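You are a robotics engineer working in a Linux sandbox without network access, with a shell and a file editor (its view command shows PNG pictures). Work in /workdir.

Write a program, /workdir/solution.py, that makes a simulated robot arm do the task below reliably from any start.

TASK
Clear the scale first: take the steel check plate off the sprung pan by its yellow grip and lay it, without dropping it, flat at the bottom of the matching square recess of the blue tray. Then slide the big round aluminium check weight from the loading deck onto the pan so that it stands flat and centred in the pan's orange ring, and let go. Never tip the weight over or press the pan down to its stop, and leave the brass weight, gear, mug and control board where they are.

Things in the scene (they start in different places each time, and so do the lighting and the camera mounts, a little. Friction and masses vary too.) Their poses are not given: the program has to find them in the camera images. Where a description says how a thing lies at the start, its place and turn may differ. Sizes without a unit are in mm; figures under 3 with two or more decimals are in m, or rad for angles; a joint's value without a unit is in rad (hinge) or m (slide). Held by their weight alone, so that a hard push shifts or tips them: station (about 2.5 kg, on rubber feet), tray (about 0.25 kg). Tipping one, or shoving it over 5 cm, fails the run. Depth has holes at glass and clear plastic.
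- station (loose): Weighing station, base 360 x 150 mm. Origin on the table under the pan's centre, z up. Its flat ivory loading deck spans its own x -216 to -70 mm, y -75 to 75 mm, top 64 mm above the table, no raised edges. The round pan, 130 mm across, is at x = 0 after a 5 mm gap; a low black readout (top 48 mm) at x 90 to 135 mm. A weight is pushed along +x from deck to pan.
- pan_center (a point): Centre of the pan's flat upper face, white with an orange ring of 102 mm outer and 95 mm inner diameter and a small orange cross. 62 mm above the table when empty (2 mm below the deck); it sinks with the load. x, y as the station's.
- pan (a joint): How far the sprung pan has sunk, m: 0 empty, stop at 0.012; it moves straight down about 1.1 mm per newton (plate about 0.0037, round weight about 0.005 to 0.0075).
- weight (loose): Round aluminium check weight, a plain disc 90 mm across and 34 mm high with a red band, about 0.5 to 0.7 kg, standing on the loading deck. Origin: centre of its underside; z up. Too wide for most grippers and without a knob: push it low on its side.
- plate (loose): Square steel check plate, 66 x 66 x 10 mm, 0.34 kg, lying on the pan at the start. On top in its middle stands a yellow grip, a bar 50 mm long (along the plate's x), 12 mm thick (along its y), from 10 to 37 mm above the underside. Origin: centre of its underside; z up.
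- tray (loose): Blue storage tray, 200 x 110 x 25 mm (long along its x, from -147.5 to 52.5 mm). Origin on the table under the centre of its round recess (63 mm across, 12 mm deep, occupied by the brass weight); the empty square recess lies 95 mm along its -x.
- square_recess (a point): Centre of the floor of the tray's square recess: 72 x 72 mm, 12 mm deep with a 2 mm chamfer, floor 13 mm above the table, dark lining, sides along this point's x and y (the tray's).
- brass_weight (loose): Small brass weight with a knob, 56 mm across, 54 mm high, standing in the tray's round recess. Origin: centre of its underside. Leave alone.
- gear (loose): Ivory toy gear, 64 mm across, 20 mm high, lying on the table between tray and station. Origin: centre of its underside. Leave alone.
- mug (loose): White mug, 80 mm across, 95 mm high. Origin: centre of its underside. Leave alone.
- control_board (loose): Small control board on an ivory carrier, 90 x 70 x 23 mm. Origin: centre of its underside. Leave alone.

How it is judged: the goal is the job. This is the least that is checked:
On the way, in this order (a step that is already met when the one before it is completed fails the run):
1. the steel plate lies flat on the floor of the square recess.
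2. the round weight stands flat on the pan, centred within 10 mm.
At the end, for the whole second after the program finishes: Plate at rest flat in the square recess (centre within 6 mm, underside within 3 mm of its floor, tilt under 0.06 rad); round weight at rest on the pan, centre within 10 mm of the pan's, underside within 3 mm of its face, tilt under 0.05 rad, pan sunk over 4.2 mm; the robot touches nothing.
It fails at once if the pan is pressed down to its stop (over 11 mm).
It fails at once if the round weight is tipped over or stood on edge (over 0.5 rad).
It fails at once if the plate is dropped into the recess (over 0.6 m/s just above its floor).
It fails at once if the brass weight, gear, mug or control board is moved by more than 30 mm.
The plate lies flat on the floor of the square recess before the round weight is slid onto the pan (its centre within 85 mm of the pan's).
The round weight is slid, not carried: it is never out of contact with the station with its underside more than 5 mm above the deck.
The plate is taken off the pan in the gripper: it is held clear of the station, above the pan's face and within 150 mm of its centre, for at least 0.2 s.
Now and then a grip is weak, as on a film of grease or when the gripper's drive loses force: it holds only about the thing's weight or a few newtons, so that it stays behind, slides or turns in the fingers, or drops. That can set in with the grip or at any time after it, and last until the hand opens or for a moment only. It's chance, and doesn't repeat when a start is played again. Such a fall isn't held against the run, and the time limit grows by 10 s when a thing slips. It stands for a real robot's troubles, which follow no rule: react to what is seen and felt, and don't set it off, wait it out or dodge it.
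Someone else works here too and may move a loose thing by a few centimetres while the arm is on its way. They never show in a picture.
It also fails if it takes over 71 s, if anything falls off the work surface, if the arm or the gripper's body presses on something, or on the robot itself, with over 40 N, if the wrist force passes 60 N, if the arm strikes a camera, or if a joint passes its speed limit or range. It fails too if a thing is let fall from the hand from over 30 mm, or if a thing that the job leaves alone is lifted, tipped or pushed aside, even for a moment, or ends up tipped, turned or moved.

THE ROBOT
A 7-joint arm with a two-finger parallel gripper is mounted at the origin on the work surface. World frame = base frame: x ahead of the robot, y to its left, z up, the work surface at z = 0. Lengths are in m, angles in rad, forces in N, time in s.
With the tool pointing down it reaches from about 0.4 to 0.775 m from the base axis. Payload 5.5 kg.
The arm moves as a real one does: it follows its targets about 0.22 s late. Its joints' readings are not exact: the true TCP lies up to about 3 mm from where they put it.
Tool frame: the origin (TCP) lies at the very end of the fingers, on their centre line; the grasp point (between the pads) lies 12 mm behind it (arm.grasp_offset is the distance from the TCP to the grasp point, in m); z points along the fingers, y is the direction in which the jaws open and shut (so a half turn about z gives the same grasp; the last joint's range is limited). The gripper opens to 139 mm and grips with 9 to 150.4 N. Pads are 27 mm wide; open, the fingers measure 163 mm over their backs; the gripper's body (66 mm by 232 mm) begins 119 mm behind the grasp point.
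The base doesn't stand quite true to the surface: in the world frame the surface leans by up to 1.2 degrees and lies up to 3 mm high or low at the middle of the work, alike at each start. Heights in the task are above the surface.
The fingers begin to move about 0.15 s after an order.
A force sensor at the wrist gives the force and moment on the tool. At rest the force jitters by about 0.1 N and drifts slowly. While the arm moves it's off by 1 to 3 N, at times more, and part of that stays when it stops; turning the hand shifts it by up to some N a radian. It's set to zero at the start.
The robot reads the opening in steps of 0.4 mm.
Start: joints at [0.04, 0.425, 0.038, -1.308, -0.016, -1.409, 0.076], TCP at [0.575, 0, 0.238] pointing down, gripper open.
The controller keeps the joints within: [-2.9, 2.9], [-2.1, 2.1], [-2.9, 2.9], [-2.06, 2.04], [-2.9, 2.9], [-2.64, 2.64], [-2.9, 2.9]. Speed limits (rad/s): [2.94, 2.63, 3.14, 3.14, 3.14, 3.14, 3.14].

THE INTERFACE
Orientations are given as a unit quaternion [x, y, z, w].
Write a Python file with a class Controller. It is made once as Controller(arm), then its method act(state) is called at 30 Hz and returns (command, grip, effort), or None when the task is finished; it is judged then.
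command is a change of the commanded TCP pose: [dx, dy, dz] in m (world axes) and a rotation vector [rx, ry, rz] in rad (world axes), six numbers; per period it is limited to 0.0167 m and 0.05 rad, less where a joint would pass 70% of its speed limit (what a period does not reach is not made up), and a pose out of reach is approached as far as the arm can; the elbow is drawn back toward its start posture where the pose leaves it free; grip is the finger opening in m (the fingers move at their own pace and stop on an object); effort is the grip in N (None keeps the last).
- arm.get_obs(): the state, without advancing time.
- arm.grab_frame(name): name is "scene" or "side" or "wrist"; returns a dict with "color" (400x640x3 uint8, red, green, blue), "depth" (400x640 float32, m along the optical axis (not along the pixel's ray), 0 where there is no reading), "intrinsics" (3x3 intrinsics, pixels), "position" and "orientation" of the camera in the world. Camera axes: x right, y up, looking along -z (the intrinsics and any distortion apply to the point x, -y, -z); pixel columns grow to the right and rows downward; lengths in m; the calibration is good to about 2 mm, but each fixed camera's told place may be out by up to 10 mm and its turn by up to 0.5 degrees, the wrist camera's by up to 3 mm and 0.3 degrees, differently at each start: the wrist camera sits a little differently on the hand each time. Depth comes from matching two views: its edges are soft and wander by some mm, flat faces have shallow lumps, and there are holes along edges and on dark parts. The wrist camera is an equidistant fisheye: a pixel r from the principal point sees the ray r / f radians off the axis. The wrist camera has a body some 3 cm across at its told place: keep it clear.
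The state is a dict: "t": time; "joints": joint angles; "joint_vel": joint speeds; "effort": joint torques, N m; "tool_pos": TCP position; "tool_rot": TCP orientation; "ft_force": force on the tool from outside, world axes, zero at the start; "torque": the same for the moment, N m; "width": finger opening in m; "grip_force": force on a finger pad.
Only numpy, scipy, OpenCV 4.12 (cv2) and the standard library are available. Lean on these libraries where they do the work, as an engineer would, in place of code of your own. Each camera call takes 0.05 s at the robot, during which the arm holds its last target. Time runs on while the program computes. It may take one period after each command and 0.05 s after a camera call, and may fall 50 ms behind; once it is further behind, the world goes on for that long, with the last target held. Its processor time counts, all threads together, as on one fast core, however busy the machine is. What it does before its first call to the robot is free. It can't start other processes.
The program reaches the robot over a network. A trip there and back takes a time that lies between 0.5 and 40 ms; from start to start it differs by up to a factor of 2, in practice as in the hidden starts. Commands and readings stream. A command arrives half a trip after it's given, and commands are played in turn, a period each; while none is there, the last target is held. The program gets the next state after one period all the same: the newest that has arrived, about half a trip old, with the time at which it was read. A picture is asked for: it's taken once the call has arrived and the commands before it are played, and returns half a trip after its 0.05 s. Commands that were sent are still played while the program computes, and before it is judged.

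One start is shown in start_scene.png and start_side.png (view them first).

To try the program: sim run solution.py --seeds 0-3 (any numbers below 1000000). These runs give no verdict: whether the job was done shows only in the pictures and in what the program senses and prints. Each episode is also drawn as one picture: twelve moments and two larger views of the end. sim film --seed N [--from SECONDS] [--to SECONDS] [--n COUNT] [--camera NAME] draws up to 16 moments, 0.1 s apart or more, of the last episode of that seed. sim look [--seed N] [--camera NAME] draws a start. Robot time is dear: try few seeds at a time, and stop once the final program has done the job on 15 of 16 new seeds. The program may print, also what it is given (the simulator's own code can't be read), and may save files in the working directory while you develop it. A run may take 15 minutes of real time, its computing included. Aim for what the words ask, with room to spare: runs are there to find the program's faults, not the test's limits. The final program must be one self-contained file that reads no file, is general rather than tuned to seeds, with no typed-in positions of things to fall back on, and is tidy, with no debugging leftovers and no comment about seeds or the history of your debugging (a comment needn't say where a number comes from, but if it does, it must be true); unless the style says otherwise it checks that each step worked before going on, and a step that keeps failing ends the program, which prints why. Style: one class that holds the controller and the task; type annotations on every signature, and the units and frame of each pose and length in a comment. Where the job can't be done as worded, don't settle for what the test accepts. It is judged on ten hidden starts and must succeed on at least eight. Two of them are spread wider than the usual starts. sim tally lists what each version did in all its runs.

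View /workdir/start_scene.png

View /workdir/start_side.png

```bash
cd /workdir; ls -la; sim --help; sim run --help; sim look --help; sim film --help; nproc; python3 -c "import numpy, scipy, cv2; print(numpy.__version__, scipy.__version__, cv2.__version__)"; python3 -c "import matplotlib"
```

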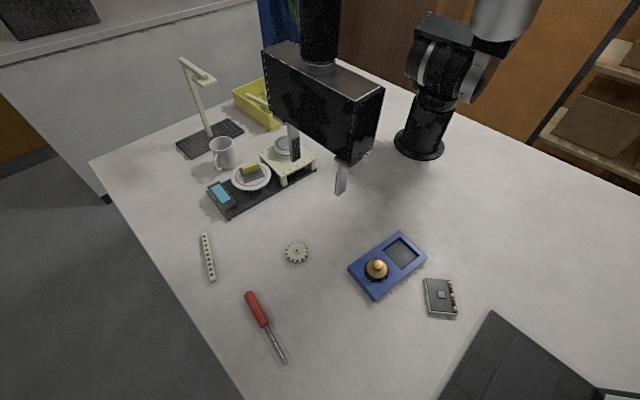

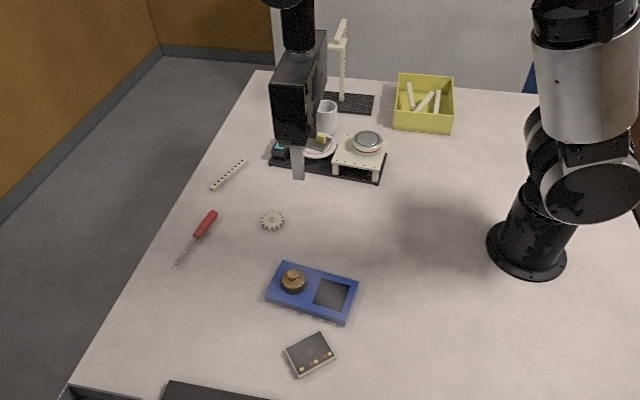

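```text
total 684
drwxr-xr-x  3 agent agent   4096 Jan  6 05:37 .
drwxr-xr-x 23 root  root    4096 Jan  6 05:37 ..
drwxr-xr-x  2 agent agent   4096 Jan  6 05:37 pics
-rw-r--r--  1 agent agent 341524 Jan  1  1970 start_scene.png
-rw-r--r--  1 agent agent 343205 Jan  1  1970 start_side.png
usage: sim [-h] {run,look,film,tally} ...

positional arguments:
  {run,look,film,tally}

options:
  -h, --help            show this help message and exit
usage: sim run [-h] [--seeds SEEDS] [--film] program

positional arguments:
  program

options:
  -h, --help     show this help message and exit
  --seeds SEEDS
  --film
usage: sim look [-h] [--seed SEED] [--camera CAMERA]

options:
  -h, --help       show this help message and exit
  --seed SEED
  --camera CAMERA
usage: sim film [-h] [--seed SEED] [--from START] [--to STOP] [--n N]
                [--camera CAMERA]

options:
  -h, --help       show this help message and exit
  --seed SEED
  --from START
  --to STOP
  --n N
  --camera CAMERA
4
2.3.5 1.16.1 4.12.0
Traceback (most recent call last):
  File "<string>", line 1, in <module>
    import matplotlib
ModuleNotFoundError: No module named 'matplotlib'
```

```bash
cd /workdir; for s in 1 2 3 4 5 6; do sim look --seed $s --camera side; sim look --seed $s --camera scene; done; sim look --seed 1 --camera wrist; ls pics; sim tally
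```

```text
picture: /workdir/pics/look_1.png
picture: /workdir/pics/look_2.png
picture: /workdir/pics/look_3.png
picture: /workdir/pics/look_4.png
picture: /workdir/pics/look_5.png
picture: /workdir/pics/look_6.png
picture: /workdir/pics/look_7.png
picture: /workdir/pics/look_8.png
picture: /workdir/pics/look_9.png
picture: /workdir/pics/look_10.png
picture: /workdir/pics/look_11.png
picture: /workdir/pics/look_12.png
picture: /workdir/pics/look_13.png
look_1.png
look_10.png
look_11.png
look_12.png
look_13.png
look_2.png
look_3.png
look_4.png
look_5.png
look_6.png
look_7.png
look_8.png
look_9.png
no runs yet
```

```bash
cd /workdir; python3 -c "
import cv2,numpy as np
I=[cv2.imread(f'pics/look_{i}.png') for i in range(1,14)]
print(I[0].shape)
cv2.imwrite('m.png',np.vstack([np.hstack(I[0:12:2][:3]),np.hstack(I[1:12:2][:3]),np.hstack(I[0:12:2][3:]),np.hstack(I[1:12:2][3:])]))"
```

View /workdir/m.png

View /workdir/pics/look_13.png

```text
(400, 640, 3)
```

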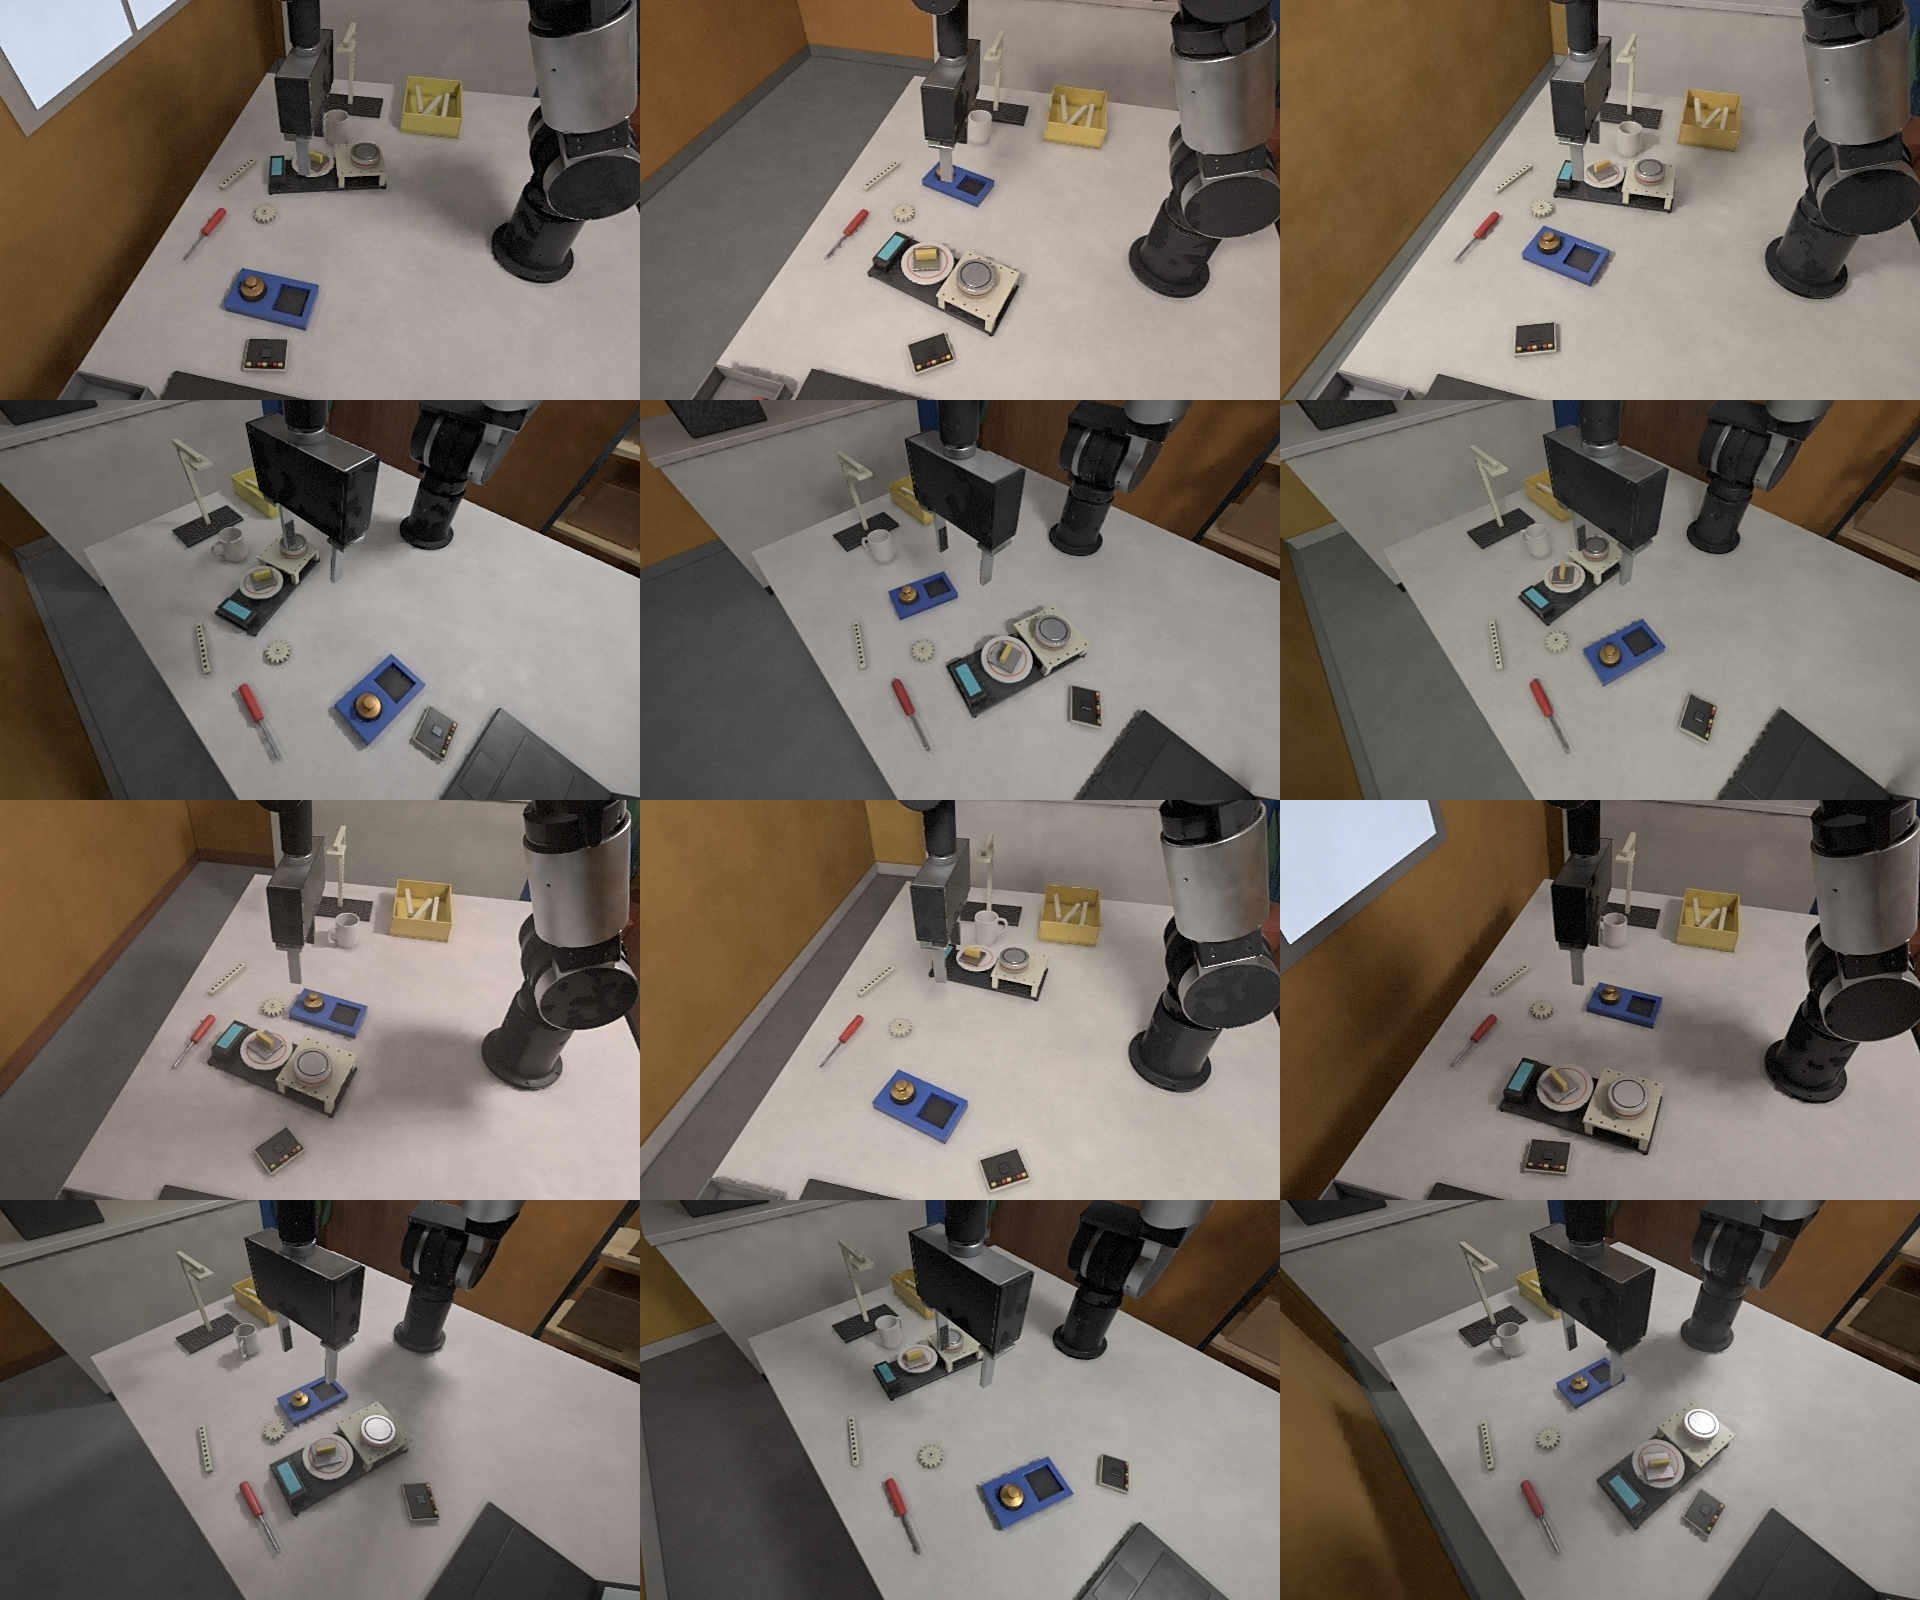

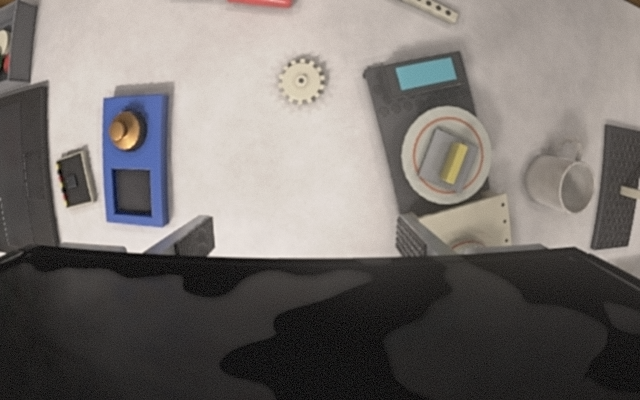

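```bash
cd /workdir; mkdir -p data; cat > probe.py <<'E'
import numpy as np, pickle, time, os
from scipy.spatial.transform import Rotation as R
class Controller:
    def __init__(s, arm):
        s.arm=arm; s.g=s.run(); s.st=arm.get_obs(); s.p=np.array(s.st['tool_pos']); s.w=0.139; s.rec=[]; s.log=[]
        print({k:np.round(v,4) for k,v in s.st.items()}, arm.grasp_offset, [a for a in dir(arm) if a[0]!='_'])
    def act(s,st):
        s.st=st; s.log.append((dict(st),s.p.copy()))
        return next(s.g,None)
    def mv(s,p,n=40):
        p0=s.p.copy(); p=np.array(p)
        for i in range(1,n+1):
            u=i/n; q=p0+(p-p0)*(3*u*u-2*u**3); d=q-s.p; s.p=q
            yield np.r_[d,0,0,0],s.w,None
        for i in range(15): yield np.zeros(6),s.w,None
    def snap(s,names):
        for n in names: s.rec.append((n,s.arm.grab_frame(n),s.arm.get_obs()))
    def run(s):
        s.snap(['scene','side','wrist'])
        yield from s.mv([0.45,0,0.30]); s.snap(['scene','side','wrist'])
        yield from s.mv([0.45,0.17,0.2]); s.snap(['wrist'])
        s.w=0.04
        yield from s.mv([0.53,0.17,0.15]); s.snap(['wrist'])
        s.w=0.0
        yield from s.mv([0.53,-0.17,0.15],50); s.snap(['wrist'])
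        s.w=0.139
        yield from s.mv([0.40,-0.17,0.2]); s.snap(['wrist'])
        pickle.dump((s.rec,s.log),open(f'data/p{len(os.listdir("data"))}_{int(time.time()*1000)%100000}.pkl','wb'))
E
sim run probe.py --seeds 1-2; ls data
```

```text
seed 1: ran (11.33 s)
  peaks (forces smoothed over 0.04 s; joint_speed as a share of its limit): {'wrist_N': 1.5, 'joint_speed': 0.19}
  printed:
    {'t': np.float64(0.0), 'joints': array([ 0.0396,  0.4248,  0.0377, -1.3083, -0.0155, -1.4088,  0.0764]), 'joint_vel': array([-0.0016, -0.0002,  0.0021,  0.0017,  0.0012,  0.0013,  0.0008]), 'effort': array([ 7.55900e-01, -7.33996e+01, -2.89010e+00,  2.85257e+01,
           -1.77580e+00, -7.12000e-02,  6.90000e-03]), 'tool_pos': array([5.750e-01, 1.000e-04, 2.385e-01]), 'tool_rot': array([ 1.e+00,  0.e+00, -0.e+00, -1.e-04]), 'ft_force': array([0., 0., 0.]), 'torque': array([ 0.0023, -0.0052,  0.0015]), 'grip_force': np.float64(0.0), 'width': np.float64(0.1388)} 0.0115 ['PlanningError', 'get_obs', 'grab_frame', 'grasp_offset']
seed 2: ran (11.33 s)
  peaks (forces smoothed over 0.04 s; joint_speed as a share of its limit): {'wrist_N': 1.5, 'joint_speed': 0.19}
  printed:
    {'t': np.float64(0.0), 'joints': array([ 0.0396,  0.4248,  0.0377, -1.3083, -0.0155, -1.4088,  0.0764]), 'joint_vel': array([ 0.0012,  0.0006,  0.0011, -0.0013,  0.001 ,  0.0003,  0.0003]), 'effort': array([ 7.54800e-01, -7.34066e+01, -2.90150e+00,  2.85166e+01,
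           -1.78050e+00, -7.36000e-02, -1.20000e-03]), 'tool_pos': array([5.750e-01, 1.000e-04, 2.385e-01]), 'tool_rot': array([ 1.e+00,  0.e+00, -0.e+00, -1.e-04]), 'ft_force': array([0., 0., 0.]), 'torque': array([ 0.0006,  0.003 , -0.0016]), 'grip_force': np.float64(0.0), 'width': np.float64(0.1388)} 0.0115 ['PlanningError', 'get_obs', 'grab_frame', 'grasp_offset']
seed 1 drawn, picture: /workdir/pics/film_2_1.png
seed 2 drawn, picture: /workdir/pics/film_2_2.png
2 run
p0_11834.pkl
p1_12145.pkl
```

```bash
cd /workdir; cat > v.py <<'E'
import pickle,cv2,numpy as np,glob
from scipy.spatial.transform import Rotation as R
np.set_printoptions(precision=4,suppress=True,linewidth=150)
for k,f in enumerate(sorted(glob.glob('data/p*'))):
    rec,log=pickle.load(open(f,'rb'))
    rows=[]
    for n,fr,o in rec:
        Rt=R.from_quat(o['tool_rot'])
        print(n,list(fr),fr['intrinsics'].ravel()[[0,2,4,5]],o['tool_pos'],o['t'])
        if n=='wrist':
            print('   cam in tool',Rt.inv().apply(fr['position']-o['tool_pos']),(Rt.inv()*R.from_quat(fr['orientation'])).as_matrix().ravel())
            d=fr['depth']; dc=cv2.applyColorMap(np.clip(d/0.5*255,0,255).astype(np.uint8),cv2.COLORMAP_TURBO); dc[d==0]=0
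            rows.append(np.hstack([fr['color'][...,::-1],dc]))
        else: print('  ',fr['position'])
    cv2.imwrite(f'm{k}.png',np.hstack([np.vstack(rows[:3]),np.vstack(rows[3:])]))
for st,p in log[35:125:2]: print(round(st['t'],3),p,st['tool_pos']-p,st['ft_force'])
E
python3 v.py
```

View /workdir/m0.png

View /workdir/m1.png

```text
scene ['color', 'depth', 'intrinsics', 'position', 'orientation'] [275.4294 320.2081 275.4294 198.6334] [0.575  0.0001 0.2385] 0.05
   [0.8692 0.3369 0.6733]
side ['color', 'depth', 'intrinsics', 'position', 'orientation'] [419.2511 323.7794 419.2511 198.4263] [0.575  0.0001 0.2385] 0.1083
   [0.3589 0.7843 0.8648]
wrist ['color', 'depth', 'intrinsics', 'position', 'orientation'] [335.5453 319.5207 335.5453 201.1782] [0.575  0.0001 0.2385] 0.1583
   cam in tool [ 0.0687  0.0102 -0.2405] [ 0.0007  0.9802  0.1979  1.     -0.0006 -0.0001 -0.      0.1979 -0.9802]
scene ['color', 'depth', 'intrinsics', 'position', 'orientation'] [275.4294 320.2081 275.4294 198.6334] [ 0.4502 -0.0002  0.2995] 2.0417
   [0.8692 0.3369 0.6733]
side ['color', 'depth', 'intrinsics', 'position', 'orientation'] [419.2511 323.7794 419.2511 198.4263] [ 0.4501 -0.0001  0.2996] 2.1
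   [0.3589 0.7843 0.8648]
wrist ['color', 'depth', 'intrinsics', 'position', 'orientation'] [335.5453 319.5207 335.5453 201.1782] [ 0.4501 -0.0001  0.2997] 2.15
   cam in tool [ 0.0688  0.0102 -0.2404] [ 0.0007  0.9802  0.198   1.     -0.0007 -0.0002 -0.      0.198  -0.9802]
wrist ['color', 'depth', 'intrinsics', 'position', 'orientation'] [335.5453 319.5207 335.5453 201.1782] [0.4498 0.169  0.2001] 4.0417
   cam in tool [ 0.0686  0.0104 -0.2405] [ 0.001   0.9802  0.198   1.     -0.0009 -0.0004 -0.0002  0.198  -0.9802]
wrist ['color', 'depth', 'intrinsics', 'position', 'orientation'] [335.5453 319.5207 335.5453 201.1782] [0.5303 0.1692 0.1504] 5.925
   cam in tool [ 0.0687  0.01   -0.2406] [ 0.001   0.9803  0.1977  1.     -0.001  -0.0002 -0.      0.1977 -0.9803]
wrist ['color', 'depth', 'intrinsics', 'position', 'orientation'] [335.5453 319.5207 335.5453 201.1782] [ 0.5303 -0.1691  0.1501] 8.1417
   cam in tool [ 0.0687  0.0099 -0.2405] [ 0.0006  0.9802  0.1978  1.     -0.0006 -0.      0.0001  0.1978 -0.9802]
wrist ['color', 'depth', 'intrinsics', 'position', 'orientation'] [335.5453 319.5207 335.5453 201.1782] [ 0.4001 -0.1701  0.1996] 10.0333
   cam in tool [ 0.069   0.0099 -0.2403] [ 0.0012  0.9802  0.1981  1.     -0.0012 -0.0001  0.0001  0.1981 -0.9802]
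scene ['color', 'depth', 'intrinsics', 'position', 'orientation'] [275.4294 320.2081 275.4294 198.6334] [0.575  0.0001 0.2385] 0.05
   [0.8824 0.3667 0.6972]
side ['color', 'depth', 'intrinsics', 'position', 'orientation'] [419.2511 323.7794 419.2511 198.4263] [0.575  0.0001 0.2385] 0.1083
   [0.3561 0.7909 0.8871]
wrist ['color', 'depth', 'intrinsics', 'position', 'orientation'] [335.5453 319.5207 335.5453 201.1782] [0.575  0.0001 0.2385] 0.1583
   cam in tool [ 0.0687  0.0102 -0.2405] [ 0.0007  0.9802  0.1979  1.     -0.0006 -0.0001 -0.      0.1979 -0.9802]
scene ['color', 'depth', 'intrinsics', 'position', 'orientation'] [275.4294 320.2081 275.4294 198.6334] [ 0.4502 -0.0002  0.2995] 2.05
   [0.8824 0.3667 0.6972]
side ['color', 'depth', 'intrinsics', 'position', 'orientation'] [419.2511 323.7794 419.2511 198.4263] [ 0.4501 -0.0002  0.2996] 2.1
   [0.3561 0.7909 0.8871]
wrist ['color', 'depth', 'intrinsics', 'position', 'orientation'] [335.5453 319.5207 335.5453 201.1782] [ 0.4501 -0.0001  0.2997] 2.1583
   cam in tool [ 0.0688  0.0102 -0.2404] [ 0.0007  0.9802  0.1981  1.     -0.0007 -0.0002 -0.      0.1981 -0.9802]
wrist ['color', 'depth', 'intrinsics', 'position', 'orientation'] [335.5453 319.5207 335.5453 201.1782] [0.4498 0.169  0.2001] 4.0417
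   cam in tool [ 0.0687  0.0103 -0.2405] [ 0.0009  0.9802  0.198   1.     -0.0009 -0.0004 -0.0002  0.198  -0.9802]
wrist ['color', 'depth', 'intrinsics', 'position', 'orientation'] [335.5453 319.5207 335.5453 201.1782] [0.5303 0.1692 0.1504] 5.925
   cam in tool [ 0.0687  0.01   -0.2406] [ 0.001   0.9803  0.1977  1.     -0.001  -0.0002 -0.      0.1977 -0.9803]
wrist ['color', 'depth', 'intrinsics', 'position', 'orientation'] [335.5453 319.5207 335.5453 201.1782] [ 0.5303 -0.1691  0.1501] 8.15
   cam in tool [ 0.0687  0.0099 -0.2405] [ 0.0006  0.9802  0.1978  1.     -0.0006 -0.      0.0001  0.1978 -0.9802]
wrist ['color', 'depth', 'intrinsics', 'position', 'orientation'] [335.5453 319.5207 335.5453 201.1782] [ 0.4001 -0.17    0.1996] 10.0333
   cam in tool [ 0.0689  0.01   -0.2403] [ 0.0011  0.9802  0.1981  1.     -0.0011 -0.0001  0.0001  0.1981 -0.9802]
1.325 [0.4554 0.     0.2974] [ 0.0205  0.     -0.0091] [-0.6256 -0.8343 -0.517 ]
1.392 [0.452 0.    0.299] [ 0.0171  0.     -0.0074] [ 0.0197 -0.5909 -0.7029]
1.458 [0.4502 0.     0.2999] [ 0.013   0.     -0.0055] [ 0.1253  0.0723 -0.815 ]
1.525 [0.45 0.   0.3 ] [ 0.0087  0.     -0.0034] [ 0.013  -0.0625 -0.5622]
1.592 [0.45 0.   0.3 ] [ 0.0054 -0.     -0.0019] [-0.4518  0.4347  0.4174]
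1.658 [0.45 0.   0.3 ] [ 0.0033 -0.     -0.0011] [-0.6844 -0.4972  0.0153]
1.725 [0.45 0.   0.3 ] [ 0.002  -0.     -0.0008] [-0.3544 -0.4377 -0.4061]
1.792 [0.45 0.   0.3 ] [ 0.0012 -0.0001 -0.0008] [-0.3748 -0.2291 -0.5445]
1.858 [0.45 0.   0.3 ] [ 0.0007 -0.0001 -0.0009] [-0.1042 -0.378  -0.6598]
1.925 [0.45 0.   0.3 ] [ 0.0004 -0.0002 -0.0008] [-0.2032 -0.2178 -0.2733]
1.992 [0.45 0.   0.3 ] [ 0.0003 -0.0002 -0.0006] [-0.0736 -0.0392 -0.4505]
2.225 [0.45   0.0012 0.2993] [ 0.     -0.0013  0.0005] [-0.0095 -0.2472 -0.1952]
2.292 [0.45   0.0048 0.2972] [-0.0001 -0.0047  0.0026] [ 0.3906 -0.3918 -0.0123]
2.358 [0.45   0.0103 0.2939] [-0.0007 -0.0096  0.0054] [-0.3962 -0.6413  0.3152]
2.425 [0.45   0.0177 0.2896] [-0.0008 -0.0151  0.0084] [-0.2088 -0.6464  0.7463]
2.492 [0.45   0.0266 0.2844] [-0.0005 -0.0204  0.0115] [-0.2278 -1.2631  0.0752]
2.558 [0.45   0.0367 0.2784] [-0.0003 -0.0248  0.0144] [ 0.0785 -1.0948  0.8942]
2.625 [0.45   0.0479 0.2718] [-0.0001 -0.0285  0.0173] [ 0.1754 -1.422   0.4257]
2.692 [0.45   0.0598 0.2648] [ 0.0002 -0.0319  0.0197] [-0.4682 -1.1942  0.1699]
2.758 [0.45   0.0723 0.2575] [ 0.0003 -0.0346  0.0214] [ 0.2032  0.7795 -1.1664]
2.825 [0.45  0.085 0.25 ] [ 0.0004 -0.0366  0.0226] [-1.6654 -0.6881 -0.9658]
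2.892 [0.45   0.0977 0.2425] [ 0.0004 -0.038   0.0234] [-1.1487  0.1981 -0.4838]
2.958 [0.45   0.1102 0.2352] [ 0.0005 -0.0385  0.0237] [-0.2757 -0.9165  0.2863]
3.025 [0.45   0.1221 0.2282] [ 0.0005 -0.0382  0.0236] [ 0.3085 -0.8508 -0.1415]
3.092 [0.45   0.1333 0.2216] [ 0.0005 -0.037   0.023 ] [0.2056 0.3501 0.0069]
3.158 [0.45   0.1434 0.2156] [ 0.0004 -0.0351  0.0219] [ 0.3769 -0.6503  0.6759]
3.225 [0.45   0.1523 0.2104] [ 0.0003 -0.0324  0.0203] [ 0.4195 -0.6899 -0.4007]
3.292 [0.45   0.1597 0.2061] [ 0.0001 -0.0288  0.0182] [ 0.6366 -0.642  -0.891 ]
3.358 [0.45   0.1652 0.2028] [-0.0001 -0.0245  0.0155] [-0.0862  0.1197  0.1449]
3.425 [0.45   0.1688 0.2007] [-0.0002 -0.0194  0.0124] [-0.4261  0.2395 -0.185 ]
3.492 [0.45 0.17 0.2 ] [-0.0002 -0.0137  0.0087] [-0.4947  0.5105 -0.1487]
3.558 [0.45 0.17 0.2 ] [-0.0003 -0.0085  0.0054] [ 0.5928  1.2564 -0.6641]
3.625 [0.45 0.17 0.2 ] [-0.0003 -0.005   0.0031] [ 0.0025 -0.6323 -0.3664]
3.692 [0.45 0.17 0.2 ] [-0.0002 -0.0026  0.0018] [ 0.0148  0.1483 -0.0296]
3.758 [0.45 0.17 0.2 ] [-0.0001 -0.0017  0.0012] [-0.3564  0.1987 -0.042 ]
3.825 [0.45 0.17 0.2 ] [-0.     -0.0015  0.0008] [-0.1652 -0.0356  0.3063]
3.892 [0.45 0.17 0.2 ] [-0.0001 -0.0016  0.0005] [ 0.0178 -0.1428  0.4767]
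3.958 [0.45 0.17 0.2 ] [-0.0003 -0.0014  0.0002] [-0.1333 -0.2088  0.2721]
4.075 [0.4501 0.17   0.1999] [-0.0003 -0.0009  0.0002] [ 0.4868 -0.3932  0.2175]
4.142 [0.4513 0.17   0.1992] [-0.0013 -0.0006  0.0008] [-0.0599 -0.4019  0.3661]
4.208 [0.4534 0.17   0.1979] [-0.0032 -0.0004  0.0021] [-0.3556 -0.0848  0.5486]
4.275 [0.4565 0.17   0.1959] [-0.0054 -0.0002  0.0037] [ 0.0427 -0.1823  0.7327]
4.342 [0.4603 0.17   0.1935] [-0.0078 -0.0001  0.0054] [ 0.2845 -0.1484  0.4274]
4.408 [0.4648 0.17   0.1907] [-0.0101  0.0001  0.0069] [-0.325  -0.3248  0.4666]
4.475 [0.4699 0.17   0.1876] [-0.0124  0.0006  0.0081] [-0.7909  0.6133  0.8014]
```

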